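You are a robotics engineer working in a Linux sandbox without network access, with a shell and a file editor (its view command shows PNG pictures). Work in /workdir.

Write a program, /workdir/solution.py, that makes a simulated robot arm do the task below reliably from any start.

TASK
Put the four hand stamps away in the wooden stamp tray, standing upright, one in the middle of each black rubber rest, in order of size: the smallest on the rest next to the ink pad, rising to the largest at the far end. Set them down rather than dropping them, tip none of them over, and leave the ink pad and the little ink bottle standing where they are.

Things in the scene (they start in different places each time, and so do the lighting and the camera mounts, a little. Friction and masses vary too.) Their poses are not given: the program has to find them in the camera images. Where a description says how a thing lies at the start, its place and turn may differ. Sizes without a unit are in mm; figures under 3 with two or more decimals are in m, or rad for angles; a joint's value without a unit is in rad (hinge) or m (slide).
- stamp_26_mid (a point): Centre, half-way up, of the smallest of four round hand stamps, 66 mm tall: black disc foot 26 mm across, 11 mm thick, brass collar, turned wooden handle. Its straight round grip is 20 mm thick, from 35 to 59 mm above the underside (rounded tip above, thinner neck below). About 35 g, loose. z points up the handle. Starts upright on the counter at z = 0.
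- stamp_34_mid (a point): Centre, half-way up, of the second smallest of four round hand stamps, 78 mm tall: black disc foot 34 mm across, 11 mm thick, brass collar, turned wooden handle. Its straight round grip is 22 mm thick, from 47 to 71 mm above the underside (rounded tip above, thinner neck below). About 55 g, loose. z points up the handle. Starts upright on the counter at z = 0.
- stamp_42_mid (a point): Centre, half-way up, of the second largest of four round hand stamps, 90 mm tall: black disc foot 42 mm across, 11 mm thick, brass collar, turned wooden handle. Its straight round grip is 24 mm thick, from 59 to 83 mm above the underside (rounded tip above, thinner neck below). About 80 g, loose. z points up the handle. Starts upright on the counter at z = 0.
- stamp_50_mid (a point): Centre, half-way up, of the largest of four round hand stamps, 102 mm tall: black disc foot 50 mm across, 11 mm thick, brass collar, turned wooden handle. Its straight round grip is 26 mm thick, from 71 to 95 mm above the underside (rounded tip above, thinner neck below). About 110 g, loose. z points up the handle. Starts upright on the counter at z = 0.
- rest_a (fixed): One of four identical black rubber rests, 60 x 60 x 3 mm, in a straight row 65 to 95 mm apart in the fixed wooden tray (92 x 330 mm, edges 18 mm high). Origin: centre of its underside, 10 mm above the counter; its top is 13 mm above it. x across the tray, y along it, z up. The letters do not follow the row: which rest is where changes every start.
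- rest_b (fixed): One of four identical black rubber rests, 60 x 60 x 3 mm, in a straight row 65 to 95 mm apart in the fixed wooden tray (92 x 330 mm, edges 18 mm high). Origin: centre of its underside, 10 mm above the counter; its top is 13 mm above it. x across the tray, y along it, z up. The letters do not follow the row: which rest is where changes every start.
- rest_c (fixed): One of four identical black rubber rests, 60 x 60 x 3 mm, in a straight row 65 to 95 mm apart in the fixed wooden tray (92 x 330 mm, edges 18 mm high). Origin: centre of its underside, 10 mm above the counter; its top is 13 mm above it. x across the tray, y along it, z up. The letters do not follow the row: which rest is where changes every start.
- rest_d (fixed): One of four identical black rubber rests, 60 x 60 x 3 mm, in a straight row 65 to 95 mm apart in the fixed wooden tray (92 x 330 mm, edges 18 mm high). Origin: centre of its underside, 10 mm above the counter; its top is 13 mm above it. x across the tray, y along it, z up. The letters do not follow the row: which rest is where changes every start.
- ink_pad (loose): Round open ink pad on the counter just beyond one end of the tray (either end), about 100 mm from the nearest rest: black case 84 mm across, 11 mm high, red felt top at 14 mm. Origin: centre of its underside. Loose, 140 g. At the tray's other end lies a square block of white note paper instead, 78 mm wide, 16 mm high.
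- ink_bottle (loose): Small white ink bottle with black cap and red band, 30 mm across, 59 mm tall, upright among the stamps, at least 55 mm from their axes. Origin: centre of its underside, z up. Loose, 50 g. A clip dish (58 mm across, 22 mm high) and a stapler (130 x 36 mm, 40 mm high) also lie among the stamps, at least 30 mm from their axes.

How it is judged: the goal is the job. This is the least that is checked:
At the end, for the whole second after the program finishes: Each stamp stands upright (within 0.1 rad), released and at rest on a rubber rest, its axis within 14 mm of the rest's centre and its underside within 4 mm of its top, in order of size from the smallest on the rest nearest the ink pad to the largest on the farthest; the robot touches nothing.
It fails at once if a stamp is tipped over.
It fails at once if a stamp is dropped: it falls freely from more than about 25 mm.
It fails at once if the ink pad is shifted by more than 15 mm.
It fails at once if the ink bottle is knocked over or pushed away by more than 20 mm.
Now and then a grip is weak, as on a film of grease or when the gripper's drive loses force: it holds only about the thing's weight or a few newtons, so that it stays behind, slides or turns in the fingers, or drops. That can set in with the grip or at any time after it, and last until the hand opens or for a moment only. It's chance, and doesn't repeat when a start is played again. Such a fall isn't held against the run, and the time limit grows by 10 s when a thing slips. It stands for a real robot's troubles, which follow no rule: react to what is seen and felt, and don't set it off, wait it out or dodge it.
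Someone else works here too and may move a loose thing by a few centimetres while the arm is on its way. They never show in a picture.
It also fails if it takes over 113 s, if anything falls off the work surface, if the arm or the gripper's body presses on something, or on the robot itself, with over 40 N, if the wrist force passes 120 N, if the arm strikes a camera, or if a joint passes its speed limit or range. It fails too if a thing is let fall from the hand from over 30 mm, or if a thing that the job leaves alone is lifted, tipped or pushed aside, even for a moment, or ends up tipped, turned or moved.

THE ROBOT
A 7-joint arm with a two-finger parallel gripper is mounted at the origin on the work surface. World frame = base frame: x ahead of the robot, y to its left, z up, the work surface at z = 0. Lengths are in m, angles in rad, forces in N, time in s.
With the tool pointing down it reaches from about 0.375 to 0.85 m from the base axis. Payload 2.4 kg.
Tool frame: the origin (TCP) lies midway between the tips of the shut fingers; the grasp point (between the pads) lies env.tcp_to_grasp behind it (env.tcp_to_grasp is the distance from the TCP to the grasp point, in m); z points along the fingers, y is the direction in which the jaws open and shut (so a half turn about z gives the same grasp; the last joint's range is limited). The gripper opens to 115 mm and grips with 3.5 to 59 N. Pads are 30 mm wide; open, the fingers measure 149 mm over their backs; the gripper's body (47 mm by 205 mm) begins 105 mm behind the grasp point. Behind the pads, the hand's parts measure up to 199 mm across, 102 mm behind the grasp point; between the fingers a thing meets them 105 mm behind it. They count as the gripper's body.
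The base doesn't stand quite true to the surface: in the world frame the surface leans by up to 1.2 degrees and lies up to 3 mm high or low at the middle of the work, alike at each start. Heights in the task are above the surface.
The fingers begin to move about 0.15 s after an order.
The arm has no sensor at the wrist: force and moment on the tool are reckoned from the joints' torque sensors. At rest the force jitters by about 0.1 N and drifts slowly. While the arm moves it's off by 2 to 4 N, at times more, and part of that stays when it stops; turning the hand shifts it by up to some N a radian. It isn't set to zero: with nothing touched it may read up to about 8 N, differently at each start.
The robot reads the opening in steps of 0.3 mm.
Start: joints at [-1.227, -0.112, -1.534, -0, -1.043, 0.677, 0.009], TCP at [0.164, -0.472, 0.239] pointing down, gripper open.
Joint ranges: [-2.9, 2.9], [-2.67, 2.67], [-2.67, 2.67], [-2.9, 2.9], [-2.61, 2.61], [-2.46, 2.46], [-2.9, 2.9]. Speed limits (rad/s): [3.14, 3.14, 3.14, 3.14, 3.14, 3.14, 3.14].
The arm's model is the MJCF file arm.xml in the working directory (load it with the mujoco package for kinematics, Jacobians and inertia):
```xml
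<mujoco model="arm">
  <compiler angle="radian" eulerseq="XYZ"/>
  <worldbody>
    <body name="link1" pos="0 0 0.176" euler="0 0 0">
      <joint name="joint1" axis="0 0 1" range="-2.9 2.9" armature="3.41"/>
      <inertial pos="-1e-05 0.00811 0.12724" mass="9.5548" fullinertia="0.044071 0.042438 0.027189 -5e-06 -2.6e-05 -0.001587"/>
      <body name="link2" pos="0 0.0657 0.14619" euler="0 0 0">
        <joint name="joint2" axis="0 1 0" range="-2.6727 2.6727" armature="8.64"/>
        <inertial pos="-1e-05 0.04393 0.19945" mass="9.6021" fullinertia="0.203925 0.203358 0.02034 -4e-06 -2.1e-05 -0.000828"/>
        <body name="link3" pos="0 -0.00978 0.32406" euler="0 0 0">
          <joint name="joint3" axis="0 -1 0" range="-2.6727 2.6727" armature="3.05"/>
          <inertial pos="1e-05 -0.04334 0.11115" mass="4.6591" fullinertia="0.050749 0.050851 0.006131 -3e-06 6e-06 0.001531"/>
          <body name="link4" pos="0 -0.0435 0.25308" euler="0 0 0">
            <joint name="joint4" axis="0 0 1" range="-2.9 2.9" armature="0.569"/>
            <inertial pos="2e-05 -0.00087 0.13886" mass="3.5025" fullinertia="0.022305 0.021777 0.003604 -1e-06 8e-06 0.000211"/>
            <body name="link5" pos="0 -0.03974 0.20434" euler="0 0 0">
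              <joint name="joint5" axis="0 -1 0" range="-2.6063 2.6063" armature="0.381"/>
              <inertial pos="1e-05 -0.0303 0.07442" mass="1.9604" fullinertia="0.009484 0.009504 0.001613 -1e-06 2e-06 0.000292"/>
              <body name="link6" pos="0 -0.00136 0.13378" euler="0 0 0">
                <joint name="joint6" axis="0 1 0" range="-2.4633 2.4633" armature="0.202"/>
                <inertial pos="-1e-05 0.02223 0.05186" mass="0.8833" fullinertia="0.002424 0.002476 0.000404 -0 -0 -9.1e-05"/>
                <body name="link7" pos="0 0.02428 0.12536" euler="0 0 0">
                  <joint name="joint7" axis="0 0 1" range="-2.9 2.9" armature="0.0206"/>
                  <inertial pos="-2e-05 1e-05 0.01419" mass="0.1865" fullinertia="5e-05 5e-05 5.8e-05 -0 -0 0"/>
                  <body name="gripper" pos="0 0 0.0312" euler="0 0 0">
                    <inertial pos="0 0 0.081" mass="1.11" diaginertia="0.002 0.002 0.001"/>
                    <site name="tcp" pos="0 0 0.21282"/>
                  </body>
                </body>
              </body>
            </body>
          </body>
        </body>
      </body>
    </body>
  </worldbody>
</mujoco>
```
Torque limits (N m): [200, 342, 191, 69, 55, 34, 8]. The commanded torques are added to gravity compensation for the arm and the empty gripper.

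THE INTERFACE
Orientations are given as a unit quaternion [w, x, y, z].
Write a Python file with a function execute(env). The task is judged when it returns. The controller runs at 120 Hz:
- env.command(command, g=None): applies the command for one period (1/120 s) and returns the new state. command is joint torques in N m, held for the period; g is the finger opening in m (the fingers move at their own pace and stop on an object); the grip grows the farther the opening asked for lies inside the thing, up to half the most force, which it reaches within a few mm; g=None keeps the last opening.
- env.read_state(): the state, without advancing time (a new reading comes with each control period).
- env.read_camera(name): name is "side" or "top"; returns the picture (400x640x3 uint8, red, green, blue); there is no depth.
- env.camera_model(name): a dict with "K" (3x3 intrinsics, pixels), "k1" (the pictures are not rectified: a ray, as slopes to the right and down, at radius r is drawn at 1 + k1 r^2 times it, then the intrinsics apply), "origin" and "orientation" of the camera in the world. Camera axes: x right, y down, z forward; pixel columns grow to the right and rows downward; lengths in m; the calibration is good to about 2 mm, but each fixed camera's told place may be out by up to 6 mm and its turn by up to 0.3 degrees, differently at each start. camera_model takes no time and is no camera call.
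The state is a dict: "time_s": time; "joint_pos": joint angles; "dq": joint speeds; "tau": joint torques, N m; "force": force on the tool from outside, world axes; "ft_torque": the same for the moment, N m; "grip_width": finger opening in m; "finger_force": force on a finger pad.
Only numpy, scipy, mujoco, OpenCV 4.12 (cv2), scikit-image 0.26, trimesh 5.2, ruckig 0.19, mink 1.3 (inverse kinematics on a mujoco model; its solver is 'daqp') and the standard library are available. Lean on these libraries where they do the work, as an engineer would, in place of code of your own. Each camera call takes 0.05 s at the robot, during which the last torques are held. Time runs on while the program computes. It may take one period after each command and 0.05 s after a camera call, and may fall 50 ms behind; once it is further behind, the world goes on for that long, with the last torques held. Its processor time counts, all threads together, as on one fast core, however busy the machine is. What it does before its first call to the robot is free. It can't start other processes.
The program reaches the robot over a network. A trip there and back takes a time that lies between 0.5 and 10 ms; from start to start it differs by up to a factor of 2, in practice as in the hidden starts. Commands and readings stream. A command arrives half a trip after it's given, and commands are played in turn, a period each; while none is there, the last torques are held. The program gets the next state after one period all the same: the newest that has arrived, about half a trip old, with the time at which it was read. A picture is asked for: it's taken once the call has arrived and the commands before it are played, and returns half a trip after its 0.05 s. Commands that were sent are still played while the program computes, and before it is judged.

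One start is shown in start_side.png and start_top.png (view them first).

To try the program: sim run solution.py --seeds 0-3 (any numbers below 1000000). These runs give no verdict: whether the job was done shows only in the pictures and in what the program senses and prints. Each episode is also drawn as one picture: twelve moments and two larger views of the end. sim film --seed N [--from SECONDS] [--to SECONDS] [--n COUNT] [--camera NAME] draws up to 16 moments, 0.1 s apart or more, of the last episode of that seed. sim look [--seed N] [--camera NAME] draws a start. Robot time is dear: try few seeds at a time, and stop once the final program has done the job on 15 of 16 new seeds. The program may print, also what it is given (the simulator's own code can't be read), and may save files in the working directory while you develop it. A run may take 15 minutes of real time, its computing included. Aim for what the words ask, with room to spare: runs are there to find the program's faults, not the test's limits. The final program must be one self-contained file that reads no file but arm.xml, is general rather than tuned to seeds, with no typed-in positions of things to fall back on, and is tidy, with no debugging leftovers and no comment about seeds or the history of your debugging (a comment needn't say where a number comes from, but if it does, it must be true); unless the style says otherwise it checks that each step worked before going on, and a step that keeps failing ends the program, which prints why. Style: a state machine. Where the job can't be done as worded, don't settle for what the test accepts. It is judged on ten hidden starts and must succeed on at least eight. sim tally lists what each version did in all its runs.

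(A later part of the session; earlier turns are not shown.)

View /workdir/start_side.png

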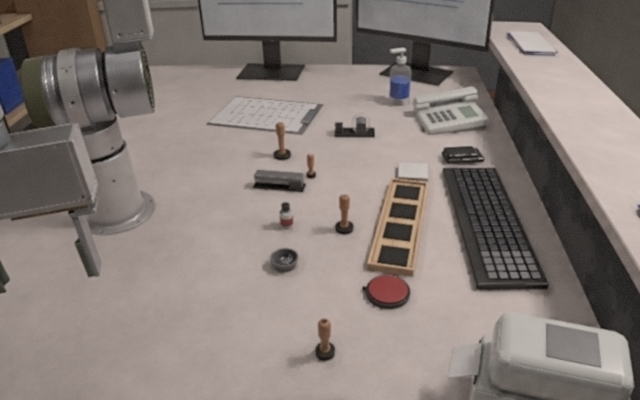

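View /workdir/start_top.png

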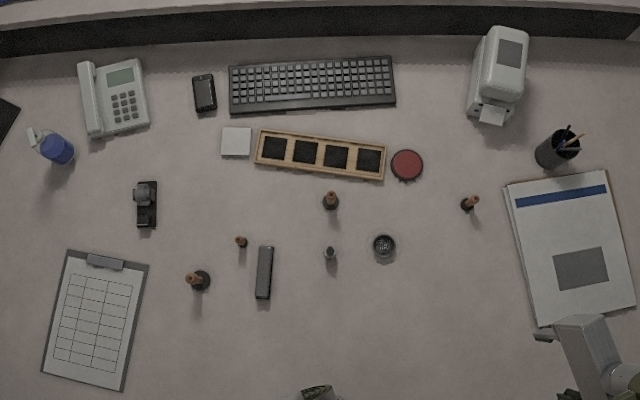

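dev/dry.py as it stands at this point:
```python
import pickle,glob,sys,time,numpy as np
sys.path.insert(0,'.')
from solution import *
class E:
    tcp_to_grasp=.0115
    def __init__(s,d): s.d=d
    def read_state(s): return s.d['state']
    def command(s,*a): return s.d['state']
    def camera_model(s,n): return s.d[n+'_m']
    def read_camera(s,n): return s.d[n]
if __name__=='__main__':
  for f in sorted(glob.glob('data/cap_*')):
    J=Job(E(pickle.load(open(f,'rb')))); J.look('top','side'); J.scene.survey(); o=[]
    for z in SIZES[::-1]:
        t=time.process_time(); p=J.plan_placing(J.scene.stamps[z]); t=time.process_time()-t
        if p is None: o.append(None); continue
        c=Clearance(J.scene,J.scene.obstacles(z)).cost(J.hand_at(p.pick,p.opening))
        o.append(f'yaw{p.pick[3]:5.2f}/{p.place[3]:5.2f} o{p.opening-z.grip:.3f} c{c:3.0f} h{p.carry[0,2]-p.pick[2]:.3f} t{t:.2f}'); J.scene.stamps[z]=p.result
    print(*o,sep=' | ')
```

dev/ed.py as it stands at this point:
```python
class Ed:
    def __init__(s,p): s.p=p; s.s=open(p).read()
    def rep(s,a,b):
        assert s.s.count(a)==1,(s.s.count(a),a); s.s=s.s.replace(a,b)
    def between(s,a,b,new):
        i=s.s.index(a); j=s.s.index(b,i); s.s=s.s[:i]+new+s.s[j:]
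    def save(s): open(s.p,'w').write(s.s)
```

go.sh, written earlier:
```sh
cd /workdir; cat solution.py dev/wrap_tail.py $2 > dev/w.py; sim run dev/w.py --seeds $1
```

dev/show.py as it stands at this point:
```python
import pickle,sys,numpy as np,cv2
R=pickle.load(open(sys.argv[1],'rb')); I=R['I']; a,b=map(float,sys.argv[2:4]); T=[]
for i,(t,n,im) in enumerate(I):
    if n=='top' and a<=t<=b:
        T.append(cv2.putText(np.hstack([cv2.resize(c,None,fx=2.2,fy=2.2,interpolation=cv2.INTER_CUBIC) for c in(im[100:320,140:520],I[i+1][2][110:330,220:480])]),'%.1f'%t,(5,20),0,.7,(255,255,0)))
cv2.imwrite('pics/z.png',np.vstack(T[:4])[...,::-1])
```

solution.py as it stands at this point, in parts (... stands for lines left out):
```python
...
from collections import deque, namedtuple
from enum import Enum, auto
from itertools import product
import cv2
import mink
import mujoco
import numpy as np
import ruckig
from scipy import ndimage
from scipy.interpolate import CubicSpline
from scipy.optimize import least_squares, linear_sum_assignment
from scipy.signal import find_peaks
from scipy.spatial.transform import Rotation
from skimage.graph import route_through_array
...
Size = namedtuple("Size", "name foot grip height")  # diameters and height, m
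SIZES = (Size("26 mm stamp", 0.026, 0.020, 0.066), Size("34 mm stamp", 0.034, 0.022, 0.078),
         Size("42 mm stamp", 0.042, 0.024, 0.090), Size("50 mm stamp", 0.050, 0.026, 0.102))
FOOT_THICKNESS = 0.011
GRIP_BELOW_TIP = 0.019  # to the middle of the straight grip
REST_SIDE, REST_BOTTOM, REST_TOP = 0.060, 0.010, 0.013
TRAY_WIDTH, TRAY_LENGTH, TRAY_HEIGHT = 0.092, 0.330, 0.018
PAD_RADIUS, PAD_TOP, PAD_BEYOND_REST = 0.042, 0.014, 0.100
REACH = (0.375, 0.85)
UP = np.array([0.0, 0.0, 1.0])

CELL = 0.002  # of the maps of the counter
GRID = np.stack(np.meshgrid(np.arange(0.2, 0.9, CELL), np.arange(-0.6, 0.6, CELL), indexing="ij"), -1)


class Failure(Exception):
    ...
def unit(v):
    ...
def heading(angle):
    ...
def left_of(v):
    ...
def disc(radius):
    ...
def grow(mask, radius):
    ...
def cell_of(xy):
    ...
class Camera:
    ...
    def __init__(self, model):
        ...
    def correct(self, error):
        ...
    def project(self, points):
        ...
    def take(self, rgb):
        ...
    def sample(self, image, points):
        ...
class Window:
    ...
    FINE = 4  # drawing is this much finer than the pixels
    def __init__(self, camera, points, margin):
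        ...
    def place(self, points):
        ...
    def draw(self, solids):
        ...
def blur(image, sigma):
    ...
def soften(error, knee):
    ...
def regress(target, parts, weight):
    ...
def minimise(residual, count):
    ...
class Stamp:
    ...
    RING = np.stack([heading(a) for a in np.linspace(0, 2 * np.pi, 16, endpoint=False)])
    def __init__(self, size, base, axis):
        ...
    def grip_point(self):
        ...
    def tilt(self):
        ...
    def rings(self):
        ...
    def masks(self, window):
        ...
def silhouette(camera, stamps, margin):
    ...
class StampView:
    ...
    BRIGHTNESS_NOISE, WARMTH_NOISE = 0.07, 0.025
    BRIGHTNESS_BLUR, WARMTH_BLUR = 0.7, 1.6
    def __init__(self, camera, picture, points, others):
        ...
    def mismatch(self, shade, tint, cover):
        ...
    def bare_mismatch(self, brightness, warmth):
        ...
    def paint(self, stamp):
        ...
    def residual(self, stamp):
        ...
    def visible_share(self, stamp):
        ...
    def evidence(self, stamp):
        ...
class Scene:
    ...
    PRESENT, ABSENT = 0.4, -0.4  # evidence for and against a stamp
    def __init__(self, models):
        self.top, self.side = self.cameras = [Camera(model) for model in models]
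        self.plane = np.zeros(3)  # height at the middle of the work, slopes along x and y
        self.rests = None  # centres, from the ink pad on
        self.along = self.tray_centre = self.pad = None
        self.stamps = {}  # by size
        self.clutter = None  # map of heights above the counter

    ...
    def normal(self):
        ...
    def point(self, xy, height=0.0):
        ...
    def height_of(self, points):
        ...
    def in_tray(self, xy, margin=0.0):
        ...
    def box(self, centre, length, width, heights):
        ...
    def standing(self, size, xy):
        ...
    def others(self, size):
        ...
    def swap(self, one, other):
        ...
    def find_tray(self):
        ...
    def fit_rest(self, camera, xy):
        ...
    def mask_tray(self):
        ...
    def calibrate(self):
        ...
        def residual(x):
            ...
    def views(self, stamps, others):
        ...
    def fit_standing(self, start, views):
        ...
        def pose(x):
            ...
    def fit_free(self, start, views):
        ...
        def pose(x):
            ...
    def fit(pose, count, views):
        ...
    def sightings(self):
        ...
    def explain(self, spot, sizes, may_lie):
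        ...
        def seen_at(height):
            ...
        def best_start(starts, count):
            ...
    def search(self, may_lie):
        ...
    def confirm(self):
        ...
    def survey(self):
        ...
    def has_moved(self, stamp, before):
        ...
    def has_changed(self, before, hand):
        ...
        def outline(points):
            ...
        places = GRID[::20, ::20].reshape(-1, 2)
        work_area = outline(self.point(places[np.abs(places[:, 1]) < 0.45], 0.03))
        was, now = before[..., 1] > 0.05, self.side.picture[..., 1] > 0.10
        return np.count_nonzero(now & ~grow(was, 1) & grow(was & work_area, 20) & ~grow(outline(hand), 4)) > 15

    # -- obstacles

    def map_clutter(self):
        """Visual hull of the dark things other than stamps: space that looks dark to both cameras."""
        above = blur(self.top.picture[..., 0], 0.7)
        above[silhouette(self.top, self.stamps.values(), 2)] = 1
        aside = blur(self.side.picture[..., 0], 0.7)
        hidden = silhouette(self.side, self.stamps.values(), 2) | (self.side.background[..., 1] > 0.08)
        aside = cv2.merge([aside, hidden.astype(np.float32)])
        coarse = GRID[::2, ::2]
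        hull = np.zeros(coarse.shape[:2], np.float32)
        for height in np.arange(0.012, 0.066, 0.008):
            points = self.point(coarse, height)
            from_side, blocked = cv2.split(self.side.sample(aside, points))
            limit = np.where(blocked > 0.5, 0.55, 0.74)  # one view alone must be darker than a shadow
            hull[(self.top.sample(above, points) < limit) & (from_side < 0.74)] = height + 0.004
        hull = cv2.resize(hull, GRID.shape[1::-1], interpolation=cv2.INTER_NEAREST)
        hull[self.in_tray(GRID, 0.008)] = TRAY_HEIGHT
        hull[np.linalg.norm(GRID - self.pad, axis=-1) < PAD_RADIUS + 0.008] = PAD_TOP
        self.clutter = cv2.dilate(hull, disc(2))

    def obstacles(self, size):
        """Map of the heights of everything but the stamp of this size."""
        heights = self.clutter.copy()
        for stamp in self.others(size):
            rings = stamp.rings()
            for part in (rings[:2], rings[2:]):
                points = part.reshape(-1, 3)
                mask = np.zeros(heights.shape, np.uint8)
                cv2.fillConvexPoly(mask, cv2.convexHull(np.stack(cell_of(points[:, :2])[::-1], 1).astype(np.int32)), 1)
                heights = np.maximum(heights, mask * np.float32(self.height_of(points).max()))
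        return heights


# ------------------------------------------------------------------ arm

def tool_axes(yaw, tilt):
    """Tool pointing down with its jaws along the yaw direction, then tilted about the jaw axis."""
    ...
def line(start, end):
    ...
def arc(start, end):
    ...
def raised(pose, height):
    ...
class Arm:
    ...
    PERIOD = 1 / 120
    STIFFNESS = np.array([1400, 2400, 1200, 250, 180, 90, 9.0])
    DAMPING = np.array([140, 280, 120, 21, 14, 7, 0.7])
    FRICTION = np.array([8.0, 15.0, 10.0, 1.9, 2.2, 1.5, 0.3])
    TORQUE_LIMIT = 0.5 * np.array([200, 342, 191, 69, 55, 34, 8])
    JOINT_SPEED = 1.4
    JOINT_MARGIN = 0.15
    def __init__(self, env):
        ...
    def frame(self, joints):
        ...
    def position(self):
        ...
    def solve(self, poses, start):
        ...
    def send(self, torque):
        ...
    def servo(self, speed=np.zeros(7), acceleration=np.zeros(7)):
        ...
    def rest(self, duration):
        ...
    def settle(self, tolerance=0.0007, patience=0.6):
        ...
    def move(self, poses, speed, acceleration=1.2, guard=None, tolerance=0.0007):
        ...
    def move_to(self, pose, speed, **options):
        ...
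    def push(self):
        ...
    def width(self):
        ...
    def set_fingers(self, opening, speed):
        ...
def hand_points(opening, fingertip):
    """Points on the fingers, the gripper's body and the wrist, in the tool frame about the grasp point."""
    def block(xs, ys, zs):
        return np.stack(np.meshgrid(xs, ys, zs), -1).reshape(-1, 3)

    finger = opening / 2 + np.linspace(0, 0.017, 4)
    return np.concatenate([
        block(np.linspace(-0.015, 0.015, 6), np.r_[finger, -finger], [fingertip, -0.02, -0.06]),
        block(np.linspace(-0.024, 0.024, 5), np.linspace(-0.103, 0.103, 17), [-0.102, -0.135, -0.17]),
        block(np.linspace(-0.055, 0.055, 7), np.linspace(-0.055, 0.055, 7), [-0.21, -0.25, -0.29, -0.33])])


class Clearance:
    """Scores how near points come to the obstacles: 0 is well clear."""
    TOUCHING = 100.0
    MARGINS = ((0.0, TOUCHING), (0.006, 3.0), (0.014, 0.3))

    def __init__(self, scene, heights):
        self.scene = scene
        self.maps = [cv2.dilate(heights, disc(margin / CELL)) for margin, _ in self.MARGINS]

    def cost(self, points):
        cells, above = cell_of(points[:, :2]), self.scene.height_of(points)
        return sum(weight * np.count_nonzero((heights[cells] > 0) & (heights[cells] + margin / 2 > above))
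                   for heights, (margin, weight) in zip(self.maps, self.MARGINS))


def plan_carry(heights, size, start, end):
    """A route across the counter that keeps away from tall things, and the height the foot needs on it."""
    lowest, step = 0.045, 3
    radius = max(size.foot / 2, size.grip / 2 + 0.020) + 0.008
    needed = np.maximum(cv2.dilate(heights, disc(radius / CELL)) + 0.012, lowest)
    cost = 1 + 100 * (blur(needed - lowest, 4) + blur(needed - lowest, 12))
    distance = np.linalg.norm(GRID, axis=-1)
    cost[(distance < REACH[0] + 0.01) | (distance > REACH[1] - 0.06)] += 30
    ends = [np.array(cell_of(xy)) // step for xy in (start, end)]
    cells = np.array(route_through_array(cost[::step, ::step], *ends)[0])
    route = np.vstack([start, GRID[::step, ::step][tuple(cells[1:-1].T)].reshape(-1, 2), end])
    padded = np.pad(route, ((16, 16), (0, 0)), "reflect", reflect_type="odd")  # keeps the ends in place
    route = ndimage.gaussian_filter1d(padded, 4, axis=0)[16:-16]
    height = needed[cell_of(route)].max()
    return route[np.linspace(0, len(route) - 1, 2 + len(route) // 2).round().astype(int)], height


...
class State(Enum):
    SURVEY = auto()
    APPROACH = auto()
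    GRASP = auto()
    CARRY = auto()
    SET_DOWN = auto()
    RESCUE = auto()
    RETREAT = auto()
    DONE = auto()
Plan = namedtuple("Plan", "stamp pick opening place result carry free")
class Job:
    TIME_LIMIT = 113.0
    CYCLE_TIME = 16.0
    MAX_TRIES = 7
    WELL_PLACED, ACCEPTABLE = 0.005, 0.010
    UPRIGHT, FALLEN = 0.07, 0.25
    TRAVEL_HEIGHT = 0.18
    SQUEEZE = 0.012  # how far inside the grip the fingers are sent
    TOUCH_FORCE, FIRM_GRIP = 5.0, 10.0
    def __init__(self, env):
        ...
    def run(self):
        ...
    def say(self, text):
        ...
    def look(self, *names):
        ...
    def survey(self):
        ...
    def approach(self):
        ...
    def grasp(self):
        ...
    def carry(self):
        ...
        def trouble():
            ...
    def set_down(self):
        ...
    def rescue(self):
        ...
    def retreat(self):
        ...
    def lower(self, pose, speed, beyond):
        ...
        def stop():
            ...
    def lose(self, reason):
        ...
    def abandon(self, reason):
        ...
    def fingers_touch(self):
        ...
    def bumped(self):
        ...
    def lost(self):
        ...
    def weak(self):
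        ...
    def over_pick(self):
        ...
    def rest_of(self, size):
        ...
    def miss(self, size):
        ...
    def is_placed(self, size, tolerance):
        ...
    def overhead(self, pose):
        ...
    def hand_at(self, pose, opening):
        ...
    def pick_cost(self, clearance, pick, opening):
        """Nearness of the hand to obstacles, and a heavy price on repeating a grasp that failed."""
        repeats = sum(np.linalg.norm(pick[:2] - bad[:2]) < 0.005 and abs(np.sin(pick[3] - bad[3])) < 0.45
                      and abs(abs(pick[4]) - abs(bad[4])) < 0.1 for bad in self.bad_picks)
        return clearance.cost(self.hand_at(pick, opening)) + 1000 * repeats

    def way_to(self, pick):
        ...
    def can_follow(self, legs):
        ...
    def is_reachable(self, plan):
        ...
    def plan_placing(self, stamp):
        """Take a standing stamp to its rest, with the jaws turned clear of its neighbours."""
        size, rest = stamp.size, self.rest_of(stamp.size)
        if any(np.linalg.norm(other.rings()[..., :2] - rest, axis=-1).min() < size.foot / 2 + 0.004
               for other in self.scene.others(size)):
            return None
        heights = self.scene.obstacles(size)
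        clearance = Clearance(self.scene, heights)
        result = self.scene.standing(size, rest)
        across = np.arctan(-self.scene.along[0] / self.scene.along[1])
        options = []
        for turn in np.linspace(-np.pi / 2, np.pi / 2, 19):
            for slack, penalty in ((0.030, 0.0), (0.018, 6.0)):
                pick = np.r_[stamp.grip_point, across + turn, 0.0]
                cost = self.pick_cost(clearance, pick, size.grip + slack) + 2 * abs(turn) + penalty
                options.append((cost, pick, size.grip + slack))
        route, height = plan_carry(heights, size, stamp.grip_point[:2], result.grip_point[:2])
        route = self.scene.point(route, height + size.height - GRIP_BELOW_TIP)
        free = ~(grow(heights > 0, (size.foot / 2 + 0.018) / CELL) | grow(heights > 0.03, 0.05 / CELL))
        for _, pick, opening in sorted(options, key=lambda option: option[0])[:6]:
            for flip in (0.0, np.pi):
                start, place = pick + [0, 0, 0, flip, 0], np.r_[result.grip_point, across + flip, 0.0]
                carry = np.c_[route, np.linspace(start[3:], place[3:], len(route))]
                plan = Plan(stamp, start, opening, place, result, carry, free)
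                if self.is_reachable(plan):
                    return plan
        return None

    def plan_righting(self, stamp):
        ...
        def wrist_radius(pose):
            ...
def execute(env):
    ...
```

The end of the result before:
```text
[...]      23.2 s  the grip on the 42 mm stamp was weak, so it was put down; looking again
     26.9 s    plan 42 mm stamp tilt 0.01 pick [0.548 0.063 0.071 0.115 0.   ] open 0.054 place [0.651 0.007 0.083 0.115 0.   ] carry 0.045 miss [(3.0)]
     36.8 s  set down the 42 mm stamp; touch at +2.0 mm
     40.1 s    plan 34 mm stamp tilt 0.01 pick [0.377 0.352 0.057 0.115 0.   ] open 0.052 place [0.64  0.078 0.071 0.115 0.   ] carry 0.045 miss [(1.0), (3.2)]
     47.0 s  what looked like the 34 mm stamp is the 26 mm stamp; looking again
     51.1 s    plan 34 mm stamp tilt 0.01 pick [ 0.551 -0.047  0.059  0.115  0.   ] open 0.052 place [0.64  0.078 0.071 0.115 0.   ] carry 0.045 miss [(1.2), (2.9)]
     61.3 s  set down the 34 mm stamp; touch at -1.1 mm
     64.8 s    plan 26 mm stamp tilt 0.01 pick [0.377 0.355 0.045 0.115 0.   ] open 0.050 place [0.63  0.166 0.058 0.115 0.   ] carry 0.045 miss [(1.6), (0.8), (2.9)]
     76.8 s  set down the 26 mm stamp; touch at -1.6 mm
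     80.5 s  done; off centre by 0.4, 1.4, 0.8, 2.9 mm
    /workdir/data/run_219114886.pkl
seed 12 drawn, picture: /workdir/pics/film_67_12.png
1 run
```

```bash
cd /workdir; cat > dev/dry2.py <<'E'
from dry import *
rng=np.random.default_rng(0); bad=0;n=0
for f in sorted(glob.glob('data/cap_*'))[:10]:
    J=Job(E(pickle.load(open(f,'rb')))); J.look('top','side'); J.scene.survey(); S=J.scene
    for z in SIZES: S.stamps[z]=S.standing(z,J.rest_of(z)+rng.uniform(.005,.009)*heading(rng.uniform(0,7)))
    o=[]
    for z in SIZES:
        p=J.plan_placing(S.stamps[z])
        o.append(None if p is None else (len(p.carry),round(float(p.carry[0,2]-p.pick[2]),3),round(float(p.pick[3]-p.place[3]),2),round(float(np.abs(p.carry[-1]-p.place)[:2].max()*1e3),1)))
        if p: J.arm.pose=p.carry[0]
        J.arm.pose=J.park.copy()
    print(o)
E
python dev/dry2.py; sim run solution.py --seeds 1000-1003
```

```text
[(3, 0.032, 0.0, 0.0), (3, 0.032, 0.0, 0.0), (3, 0.032, 0.0, 0.0), (3, 0.032, 0.0, 0.0)]
[(3, 0.032, 0.0, 0.0), (3, 0.032, 0.0, 0.0), (3, 0.032, 0.0, 0.0), (3, 0.032, 0.0, 0.0)]
[(3, 0.063, 0.0, 0.0), (3, 0.032, 0.0, 0.0), (3, 0.032, 0.0, 0.0), (3, 0.032, 0.0, 0.0)]
[(3, 0.032, 0.0, 0.0), (3, 0.032, 0.0, 0.0), (3, 0.032, 0.0, 0.0), (3, 0.032, 0.0, 0.0)]
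[(3, 0.032, 0.0, 0.0), (3, 0.032, 0.0, 0.0), (3, 0.032, 0.0, 0.0), (3, 0.032, 0.0, 0.0)]
[(3, 0.032, 0.0, 0.0), (3, 0.032, 0.0, 0.0), (3, 0.032, 0.0, 0.0), (3, 0.032, 0.0, 0.0)]
[(3, 0.032, 0.0, 0.0), (3, 0.032, 0.0, 0.0), (3, 0.032, 0.0, 0.0), (3, 0.032, 0.0, 0.0)]
[(3, 0.032, 0.0, 0.0), (3, 0.032, 0.0, 0.0), (3, 0.032, 0.0, 0.0), (3, 0.032, 0.0, 0.0)]
[(3, 0.032, 0.87, 0.0), (3, 0.032, 0.0, 0.0), (3, 0.032, 0.0, 0.0), (3, 0.032, 0.0, 0.0)]
[(3, 0.032, 0.0, 0.0), (3, 0.032, 0.0, 0.0), (3, 0.032, 0.0, 0.0), (3, 0.032, 0.0, 0.0)]
seed 1000: ran (66.18 s, 1.22 s of it while the program computed)
  peaks (forces smoothed over 0.04 s; joint_speed as a share of its limit): {'wrist_N': 5.58, 'joint_speed': 0.37}; upsets: ['stamp_26 was moved 30 mm at 10.0 s']
  printed:
     12.8 s  set down the 50 mm stamp; touch at -2.5 mm
     26.7 s  set down the 42 mm stamp; touch at -1.6 mm
     43.8 s  set down the 34 mm stamp; touch at -0.1 mm
     61.4 s  set down the 26 mm stamp; touch at +0.7 mm
     64.8 s  done; off centre by 3.2, 4.3, 1.7, 1.2 mm
seed 1001: ran (98.88 s, 1.37 s of it while the program computed)
  peaks (forces smoothed over 0.04 s; joint_speed as a share of its limit): {'wrist_N': 5.13, 'joint_speed': 0.39}; upsets: ['stamp_26 was moved 31 mm at 2.6 s']
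  printed:
      4.5 s  something seems to have been moved; looking again
     16.0 s  the 50 mm stamp slipped out of the fingers; looking again
     33.2 s  set down the 50 mm stamp; touch at +3.7 mm
     49.3 s  set down the 50 mm stamp; touch at -1.2 mm
     64.5 s  set down the 42 mm stamp; touch at -1.8 mm
     78.2 s  set down the 34 mm stamp; touch at -1.2 mm
     94.1 s  set down the 26 mm stamp; touch at -0.9 mm
     97.5 s  done; off centre by 1.4, 2.9, 4.8, 1.0 mm
seed 1002: ran (60.4 s, 1.06 s of it while the program computed)
  peaks (forces smoothed over 0.04 s; joint_speed as a share of its limit): {'wrist_N': 7.7, 'joint_speed': 0.4}
  printed:
     10.3 s  set down the 50 mm stamp; touch at -1.9 mm
     23.6 s  set down the 42 mm stamp; touch at -0.6 mm
     38.7 s  set down the 34 mm stamp; touch at -1.2 mm
     55.6 s  set down the 26 mm stamp; touch at -5.3 mm
     59.0 s  done; off centre by 3.7, 1.5, 1.5, 3.7 mm
seed 1003: ran (90.4 s, 1.22 s of it while the program computed)
  peaks (forces smoothed over 0.04 s; joint_speed as a share of its limit): {'wrist_N': 12.43, 'joint_speed': 0.39}; upsets: ['stamp_26 was moved 34 mm at 15.4 s']
  printed:
     10.5 s  set down the 50 mm stamp; touch at -2.0 mm
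     16.6 s  something seems to have been moved; looking again
     29.6 s  set down the 42 mm stamp; touch at -1.0 mm
     44.1 s  set down the 34 mm stamp; touch at -2.3 mm
     52.2 s  touched something on the way down to the 26 mm stamp; looking again
     60.9 s  touched something on the way down to the 26 mm stamp; looking again
     69.6 s  touched something on the way down to the 26 mm stamp; looking again
     85.2 s  set down the 26 mm stamp; touch at -2.2 mm
     89.0 s  done; off centre by 2.0, 2.3, 2.1, 0.5 mm
seed 1000 drawn, picture: /workdir/pics/film_71_1000.png
seed 1001 drawn, picture: /workdir/pics/film_71_1001.png
seed 1002 drawn, picture: /workdir/pics/film_71_1002.png
seed 1003 drawn, picture: /workdir/pics/film_71_1003.png
4 run
```

```bash
cd /workdir; sim film --seed 1003 --from 50.8 --to 52.4 --n 6;  sim film --seed 1001 --from 14 --to 34 --n 12
```

View /workdir/pics/film_71_1003.png

```text
picture: /workdir/pics/part_1_1003.png
picture: /workdir/pics/part_2_1001.png
```

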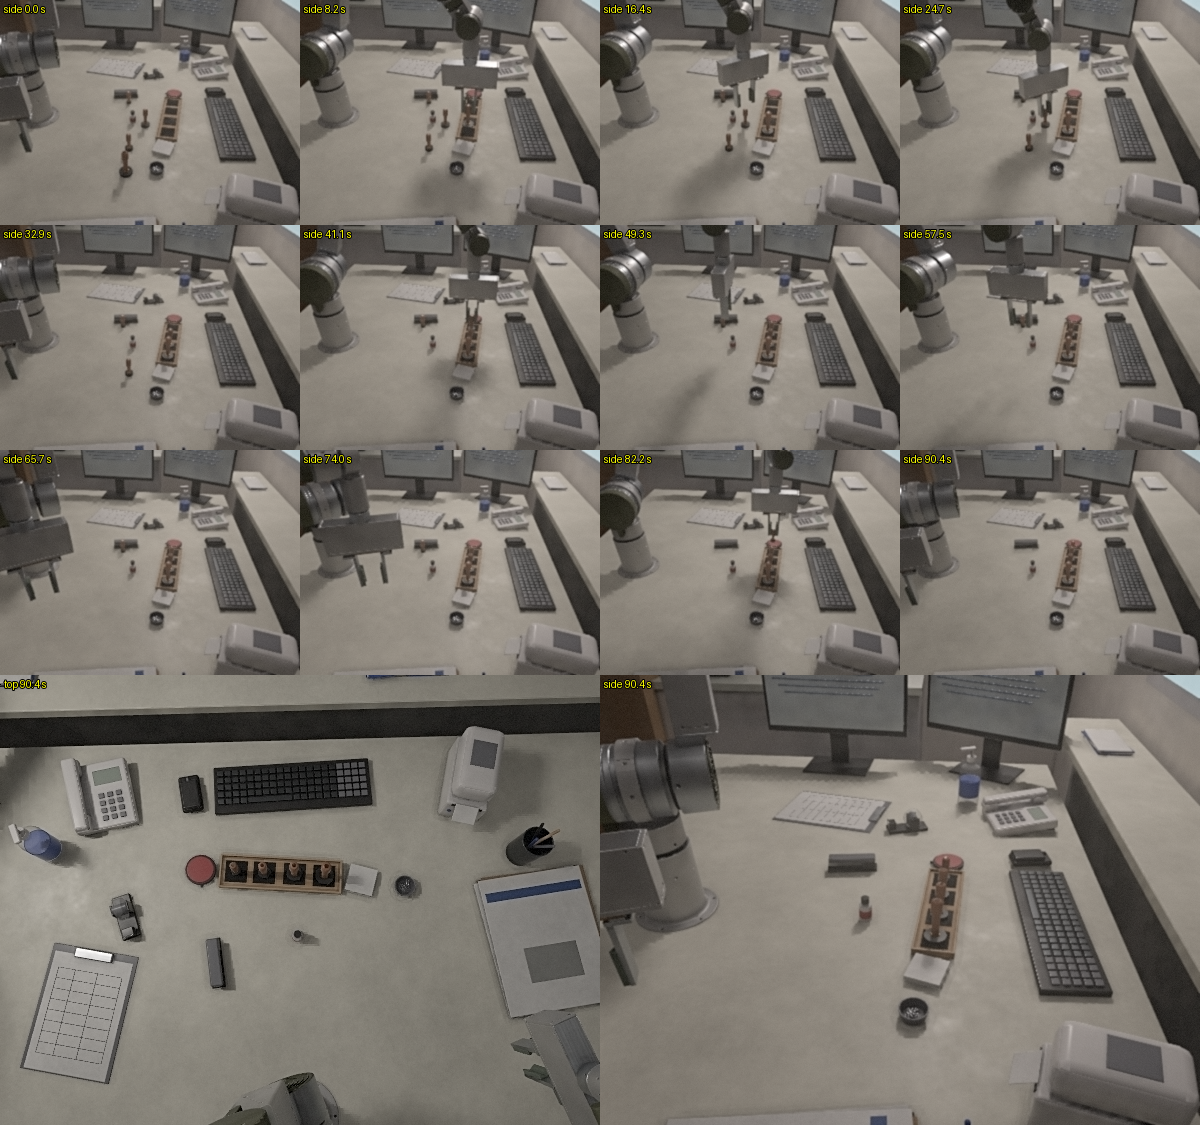

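```bash
cd /workdir; cat > dev/e12.py <<'E'
from ed import Ed
e=Ed('solution.py')
e.between("    def map_clutter(self):","        for stamp in self.others(size):\n            rings",'''    def map_clutter(self):
        """Visual hull of the dark things other than stamps: space that looks dark to both cameras.

        Where a stamp or the tray fills the side view, grey from above may be a shadow or a thing."""
        dark, darker_than_shadow = 0.74, 0.55
        covered = silhouette(self.top, self.stamps.values(), 2)
        above = blur(np.where(covered, self.top.background[..., 0], self.top.picture[..., 0]), 0.7)
        hidden = silhouette(self.side, self.stamps.values(), 2) | (self.side.background[..., 1] > 0.08)
        aside = cv2.merge([blur(self.side.picture[..., 0], 0.7), hidden.astype(np.float32)])
        coarse = GRID[::2, ::2]
        sure, possible = np.zeros((2,) + coarse.shape[:2], np.float32)
        for height in np.arange(0.012, 0.066, 0.008):
            points = self.point(coarse, height)
            from_top = self.top.sample(above, points)
            from_side, blocked = cv2.split(self.side.sample(aside, points))
            sure[(from_top < np.where(blocked > 0.5, darker_than_shadow, dark)) & (from_side < dark)] = height + 0.004
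            possible[(from_top < dark) & ((from_side < dark) | (blocked > 0.5))] = height + 0.004

        def finish(hull):
            hull = cv2.morphologyEx(hull, cv2.MORPH_CLOSE, disc(2))
            hull = cv2.resize(hull, GRID.shape[1::-1], interpolation=cv2.INTER_NEAREST)
            hull[self.in_tray(GRID, 0.008)] = TRAY_HEIGHT
            hull[np.linalg.norm(GRID - self.pad, axis=-1) < PAD_RADIUS + 0.008] = PAD_TOP
            return cv2.dilate(hull, disc(2))

        self.clutter, self.possible_clutter = finish(sure), finish(possible)

    def obstacles(self, size):
        """Map of the heights of everything but the stamp of this size."""
        heights = self.clutter.copy()
''')
e.rep("self.clutter = None  # map of heights above the counter","self.clutter = self.possible_clutter = None  # maps of heights above the counter")
e.between("    MARGINS = ((0.0","\n\ndef plan_carry",'''    MARGINS = ((0.0, TOUCHING), (0.006, 3.0), (0.014, 0.3))  # and the price of a point within each
    DOUBT = 0.3  # share of the price for what may be only a shadow

    def __init__(self, scene, heights):
        self.scene = scene
        self.layers = [(cv2.dilate(layer, disc(margin / CELL)), margin, share * price)
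                       for layer, share in ((heights, 1.0), (scene.possible_clutter, self.DOUBT))
                       for margin, price in self.MARGINS]

    def cost(self, points):
        cells, above = cell_of(points[:, :2]), self.scene.height_of(points)
        return sum(price * np.count_nonzero((heights[cells] > 0) & (heights[cells] + margin / 2 > above))
                   for heights, margin, price in self.layers)
''')
e.save()
E
python dev/e12.py; OMP_NUM_THREADS=1 python dev/dry.py | grep -E 'None|c( [1-9][0-9]|[0-9]{3})'; bash dev/go.sh 1003 | tee /tmp/o | cut -c1-170
cat > dev/mp.py <<'E'
import pickle,sys,numpy as np,cv2
sys.path.insert(0,'.')
from solution import *
R=pickle.load(open(sys.argv[1],'rb')); I=R['I']; S=Scene(R['m'])
for i,(t,n,im) in enumerate(I):
    if n=='top':
        S.top.take(im); S.side.take(I[i+1][2]); S.survey()
        if t>float(sys.argv[2]): break
l=[l for l in R['L'] if l['time_s']>t and l['finger_force']>1][0]; p=l['pose']; c=cell_of(p[:2]); sl=np.s_[c[0]-45:c[0]+45,c[1]-45:c[1]+45]
P=p[:3]+hand_points(.05,.0115)[:144]@tool_axes(*p[3:]).T; T=[]
for x in [S.top.sample(im,S.point(GRID,.04))[...,::-1].copy()]+[cv2.applyColorMap((h*2550).clip(0,255).astype(np.uint8),cv2.COLORMAP_TURBO) for h in(S.clutter,S.possible_clutter)]:
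    x[cell_of(P[:,:2])]=(255,255,255); T.append(cv2.resize(x[sl][::-1,::-1],None,fx=5,fy=5,interpolation=0))
cv2.imwrite('pics/z.png',np.hstack(T))
E
python dev/mp.py $(grep -o '/workdir/data/run.*pkl' /tmp/o) $(grep 'plan 26' /tmp/o | head -1 | awk '{print $1-1.5}')
```

View /workdir/pics/z.png

View /workdir/pics/part_2_1001.png

```text
yaw-0.19/-0.19 o0.030 c  0 h0.045 t0.10 | yaw-0.19/-0.19 o0.030 c  0 h0.045 t0.11 | yaw-0.01/-0.19 o0.030 c 21 h0.076 t0.14 | yaw 0.16/-0.19 o0.030 c  1 h0.045 t0.13
yaw-0.04/-0.04 o0.030 c  0 h0.045 t0.12 | yaw-0.04/-0.04 o0.030 c  0 h0.045 t0.12 | yaw-0.04/-0.04 o0.030 c  0 h0.045 t0.12 | yaw 0.84/-0.04 o0.030 c 10 h0.045 t0.13
yaw-0.20/-0.20 o0.030 c  0 h0.045 t0.12 | yaw-1.42/-0.20 o0.030 c  0 h0.076 t0.11 | yaw-0.72/-0.20 o0.018 c 23 h0.076 t0.11 | yaw-0.20/-0.20 o0.030 c  0 h0.045 t0.13
seed 1003: ran (95.05 s, 1.91 s of it while the program computed)
  peaks (forces smoothed over 0.04 s; joint_speed as a share of its limit): {'wrist_N': 12.08, 'joint_speed': 0.38}; upsets: ['stamp_26 was moved 34 mm at 17.8 s']
  printed:
      0.8 s    plan 50 mm stamp tilt 0.01 pick [ 0.462 -0.311  0.086 -0.078  0.   ] open 0.056 place [ 0.607 -0.078  0.096 -0.078  0.   ] carry 0.045 miss []
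      6.6 s  the grip on the 50 mm stamp was weak, so it was put down; gripping again
     12.8 s  set down the 50 mm stamp; touch at -2.0 mm
     16.1 s    plan 42 mm stamp tilt 0.01 pick [ 0.506 -0.027  0.072  0.271  0.   ] open 0.054 place [ 0.615  0.001  0.083 -0.078  0.   ] carry 0.045 miss [(0.6)]
     19.0 s  something seems to have been moved; looking again
     22.3 s    plan 42 mm stamp tilt 0.01 pick [ 0.506 -0.027  0.072  0.271  0.   ] open 0.054 place [ 0.615  0.001  0.083 -0.078  0.   ] carry 0.045 miss [(0.5)]
     32.1 s  set down the 42 mm stamp; touch at -1.1 mm
     35.6 s    plan 34 mm stamp tilt 0.01 pick [ 0.455 -0.186  0.061 -0.078  0.   ] open 0.052 place [ 0.62   0.082  0.071 -0.078  0.   ] carry 0.045 miss [(1.8), (0.5)]
     46.6 s  set down the 34 mm stamp; touch at -2.3 mm
     50.2 s    plan 26 mm stamp tilt 0.01 pick [0.374 0.164 0.047 2.19  0.   ] open 0.050 place [0.626 0.158 0.058 3.063 0.   ] carry 0.076 miss [(1.3), (2.0), (0.5)]
     54.8 s  touched something on the way down to the 26 mm stamp; looking again
     58.4 s    plan 26 mm stamp tilt 0.01 pick [ 0.374  0.164  0.047 -0.428  0.   ] open 0.050 place [ 0.626  0.158  0.058 -0.078  0.   ] carry 0.076 miss [(1.3), (2.0), 
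     63.3 s  touched something on the way down to the 26 mm stamp; looking again
     67.3 s    plan 26 mm stamp tilt 0.01 pick [0.374 0.164 0.047 2.19  0.   ] open 0.050 place [0.626 0.158 0.058 3.063 0.   ] carry 0.076 miss [(1.3), (2.0), (0.5)]
     71.8 s  touched something on the way down to the 26 mm stamp; looking again
     75.4 s    plan 26 mm stamp tilt 0.01 pick [0.374 0.164 0.047 0.096 0.   ] open 0.050 place [ 0.626  0.158  0.058 -0.078  0.   ] carry 0.076 miss [(1.3), (2.0), (0.5)
     82.0 s  the grip on the 26 mm stamp was weak, so it was put down; gripping again
     89.6 s  set down the 26 mm stamp; touch at -2.2 mm
     93.3 s  done; off centre by 2.0, 2.2, 1.8, 0.5 mm
    /workdir/data/run_805256974.pkl
seed 1003 drawn, picture: /workdir/pics/film_72_1003.png
1 run
```

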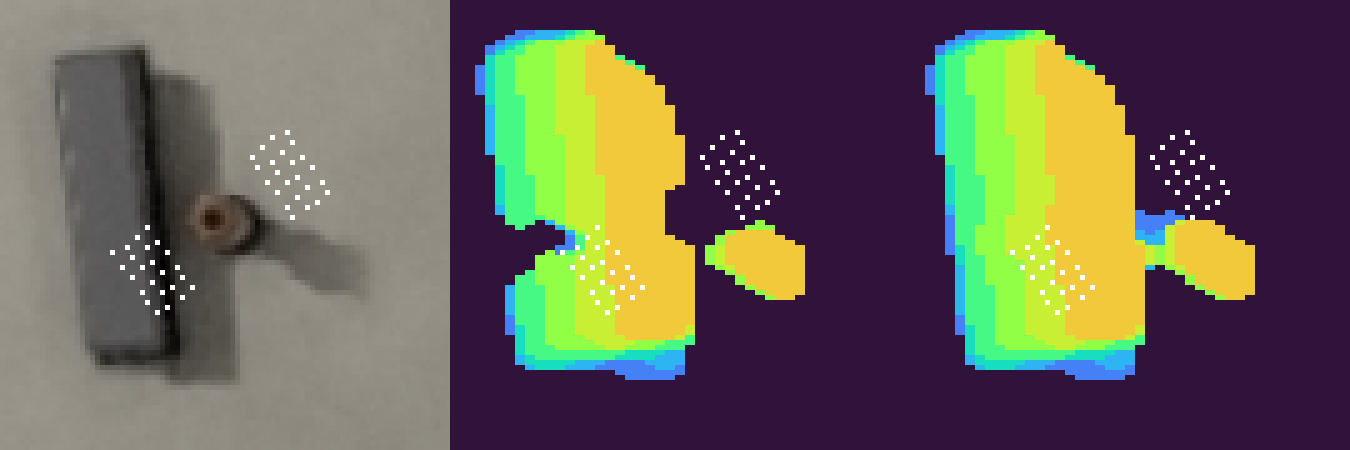

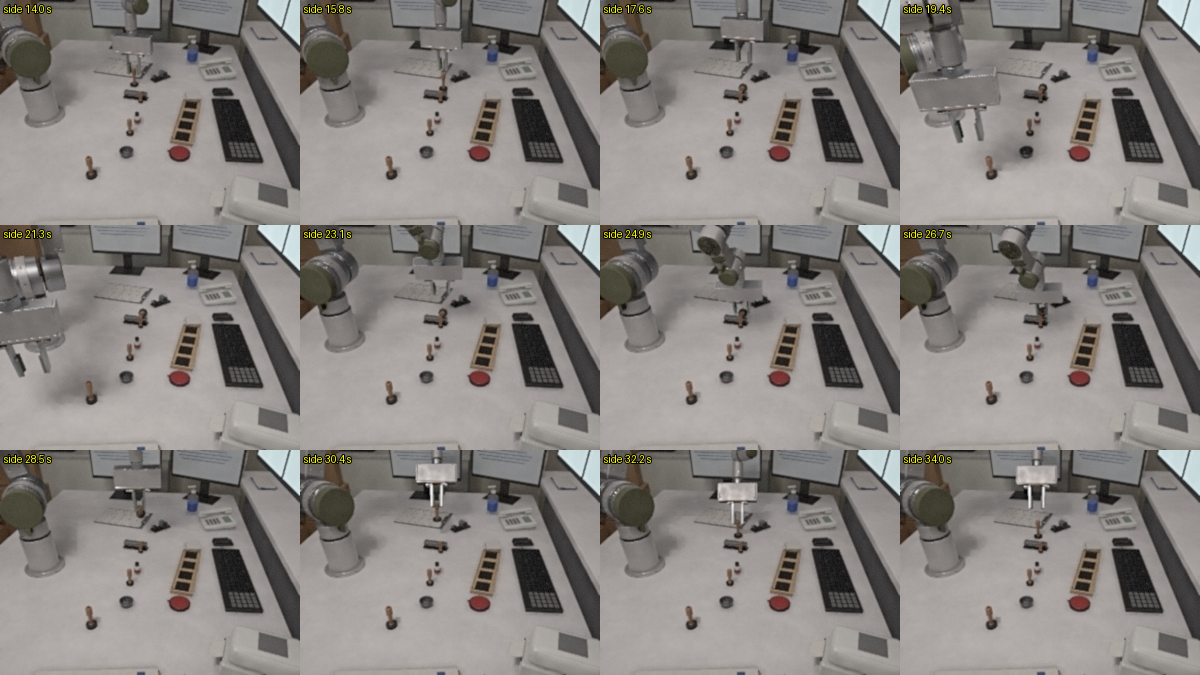

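```bash
cd /workdir; cat > dev/e13.py <<'E'
from ed import Ed
e=Ed('solution.py')
e.between('    """Scores how near points',"    def cost(self, points)",'''    """Scores how near points come to the obstacles: 0 is well clear.

    The fringe of a mapped obstacle may be its shadow, so points deep inside cost the most."""
    TOUCHING = 100.0
    MARGINS = ((0.014, 0.3), (0.006, 3.0), (0.0, TOUCHING), (-0.012, 300.0), (-0.020, 900.0))  # with price per point
    DOUBT = 0.3  # share of the price for what only one camera can see

    def __init__(self, scene, heights):
        self.scene = scene
        self.layers = [((cv2.dilate if margin > 0 else cv2.erode)(layer, disc(abs(margin) / CELL)),
                        max(margin, 0.0), share * price)
                       for layer, share in ((heights, 1.0), (scene.possible_clutter, self.DOUBT))
                       for margin, price in self.MARGINS]

''')
e.between("        options = []\n        for turn in np.linspace(-np.pi / 2, np.pi / 2, 19)","                carry = np.c_[route",'''        options = []
        for turn in np.linspace(-np.pi / 2, np.pi / 2, 19):
            for slack, penalty in ((0.030, 0.0), (0.018, 6.0)):
                pick = np.r_[stamp.grip_point, across + turn, 0.0]
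                cost = self.pick_cost(clearance, pick, size.grip + slack) + 2 * abs(turn) + penalty
                options.append((cost, pick, size.grip + slack))
        options.sort(key=lambda option: option[0])
        # A short stamp that is hemmed in is gripped higher up, with the fingertips above the stapler.
        hold = size.height - GRIP_BELOW_TIP
        higher = max(STAPLER_HEIGHT + 0.005 + self.env.tcp_to_grasp - hold, 0.0) if options[0][0] > 20 else 0.0
        route, height = plan_carry(heights, size, stamp.grip_point[:2], result.grip_point[:2])
        route = self.scene.point(route, height + hold + higher)
        free = ~(grow(heights > 0, (size.foot / 2 + 0.018) / CELL) | grow(heights > 0.03, 0.05 / CELL))
        for _, pick, opening in options[:6]:
            for flip in (0.0, np.pi):
                start = pick + [0, 0, higher, flip, 0]
                place = np.r_[result.grip_point + higher * UP, across + flip, 0.0]
''')
e.rep("REACH = (0.375","STAPLER_HEIGHT = 0.040\nREACH = (0.375")
e.rep("+ 1000 * repeats","+ 1e5 * repeats")
e.save()
E
python dev/e13.py; cat > dev/dry3.py <<'E'
from dry import *
R=pickle.load(open('data/run_805256974.pkl','rb')); I=R['I']; d=dict(state=R['L'][0],top_m=R['m'][0],side_m=R['m'][1]); J=Job(E(d)); S=J.scene
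for i,(t,n,im) in enumerate(I):
    if n=='top' and t<51: S.top.take(im); S.side.take(I[i+1][2]); S.survey()
t=time.process_time(); p=J.plan_placing(S.stamps[SIZES[0]]); print(p.pick,p.opening,p.place,p.carry[0],time.process_time()-t)
C=Clearance(S,S.obstacles(SIZES[0])); print([(round(a,2),int(C.cost(J.hand_at(np.r_[p.stamp.grip_point,a,0],.05)))) for a in np.arange(-1.5,1.6,.2).tolist()])
E
python dev/dry3.py;  OMP_NUM_THREADS=1 python dev/dry.py | grep -E 'None|c( [1-9][0-9]|[0-9]{3})'; awk 'length>120{print FNR": "length}' solution.py;  bash dev/go.sh 1003 | cut -c1-170
```

```text
[0.37379933 0.16437792 0.05635211 0.09607354 0.        ] 0.05 [ 0.62640404  0.15767537  0.06751348 -0.07845938  0.        ] [0.37379933 0.16437792 0.13234906 0.09607354 0.        ] 0.1272246370000003
[(-1.5, 17510), (-1.3, 16100), (-1.1, 20309), (-0.9, 22237), (-0.7, 22719), (-0.5, 21580), (-0.3, 17429), (-0.1, 14196), (0.1, 12505), (0.3, 18485), (0.5, 23425), (0.7, 28377), (0.9, 31818), (1.1, 28714), (1.3, 24495), (1.5, 21157)]
yaw-0.19/-0.19 o0.030 c  0 h0.045 t0.12 | yaw-0.19/-0.19 o0.030 c  0 h0.045 t0.12 | yaw-0.01/-0.19 o0.030 c 21 h0.076 t0.14 | yaw 0.16/-0.19 o0.030 c  1 h0.045 t0.12
yaw-0.04/-0.04 o0.030 c  0 h0.045 t0.13 | yaw-0.04/-0.04 o0.030 c  0 h0.045 t0.12 | yaw-0.04/-0.04 o0.030 c  0 h0.045 t0.13 | yaw 0.84/-0.04 o0.030 c 10 h0.045 t0.12
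yaw-0.20/-0.20 o0.030 c  0 h0.045 t0.13 | yaw-1.42/-0.20 o0.030 c  0 h0.076 t0.12 | yaw-0.72/-0.20 o0.018 c 23 h0.076 t0.12 | yaw-0.20/-0.20 o0.030 c  0 h0.045 t0.11
seed 1003: ran (65.18 s, 1.27 s of it while the program computed)
  peaks (forces smoothed over 0.04 s; joint_speed as a share of its limit): {'wrist_N': 5.02, 'joint_speed': 0.37}; upsets: ['stamp_26 was moved 34 mm at 15.3 s']
  printed:
      0.5 s    plan 50 mm stamp tilt 0.01 pick [ 0.462 -0.311  0.086 -0.078  0.   ] open 0.056 place [ 0.607 -0.078  0.096 -0.078  0.   ] carry 0.045 miss []
     10.3 s  set down the 50 mm stamp; touch at -2.0 mm
     13.6 s    plan 42 mm stamp tilt 0.01 pick [ 0.506 -0.026  0.071  0.445  0.   ] open 0.054 place [ 0.615  0.001  0.083 -0.078  0.   ] carry 0.045 miss [(0.6)]
     16.5 s  something seems to have been moved; looking again
     19.8 s    plan 42 mm stamp tilt 0.01 pick [ 0.506 -0.026  0.071  0.445  0.   ] open 0.054 place [ 0.615  0.001  0.083 -0.078  0.   ] carry 0.045 miss [(0.7)]
     29.6 s  set down the 42 mm stamp; touch at -1.0 mm
     33.1 s    plan 34 mm stamp tilt 0.01 pick [ 0.455 -0.186  0.061 -0.078  0.   ] open 0.052 place [ 0.62   0.082  0.071 -0.078  0.   ] carry 0.045 miss [(1.4), (0.7)]
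     44.1 s  set down the 34 mm stamp; touch at -2.3 mm
     47.7 s    plan 26 mm stamp tilt 0.01 pick [0.374 0.164 0.056 0.096 0.   ] open 0.050 place [ 0.626  0.158  0.068 -0.078  0.   ] carry 0.076 miss [(1.2), (1.3), (0.7)
     59.8 s  set down the 26 mm stamp; touch at -2.2 mm
     63.5 s  done; off centre by 1.9, 1.7, 1.1, 0.7 mm
    /workdir/data/run_974441324.pkl
seed 1003 drawn, picture: /workdir/pics/film_73_1003.png
1 run
```

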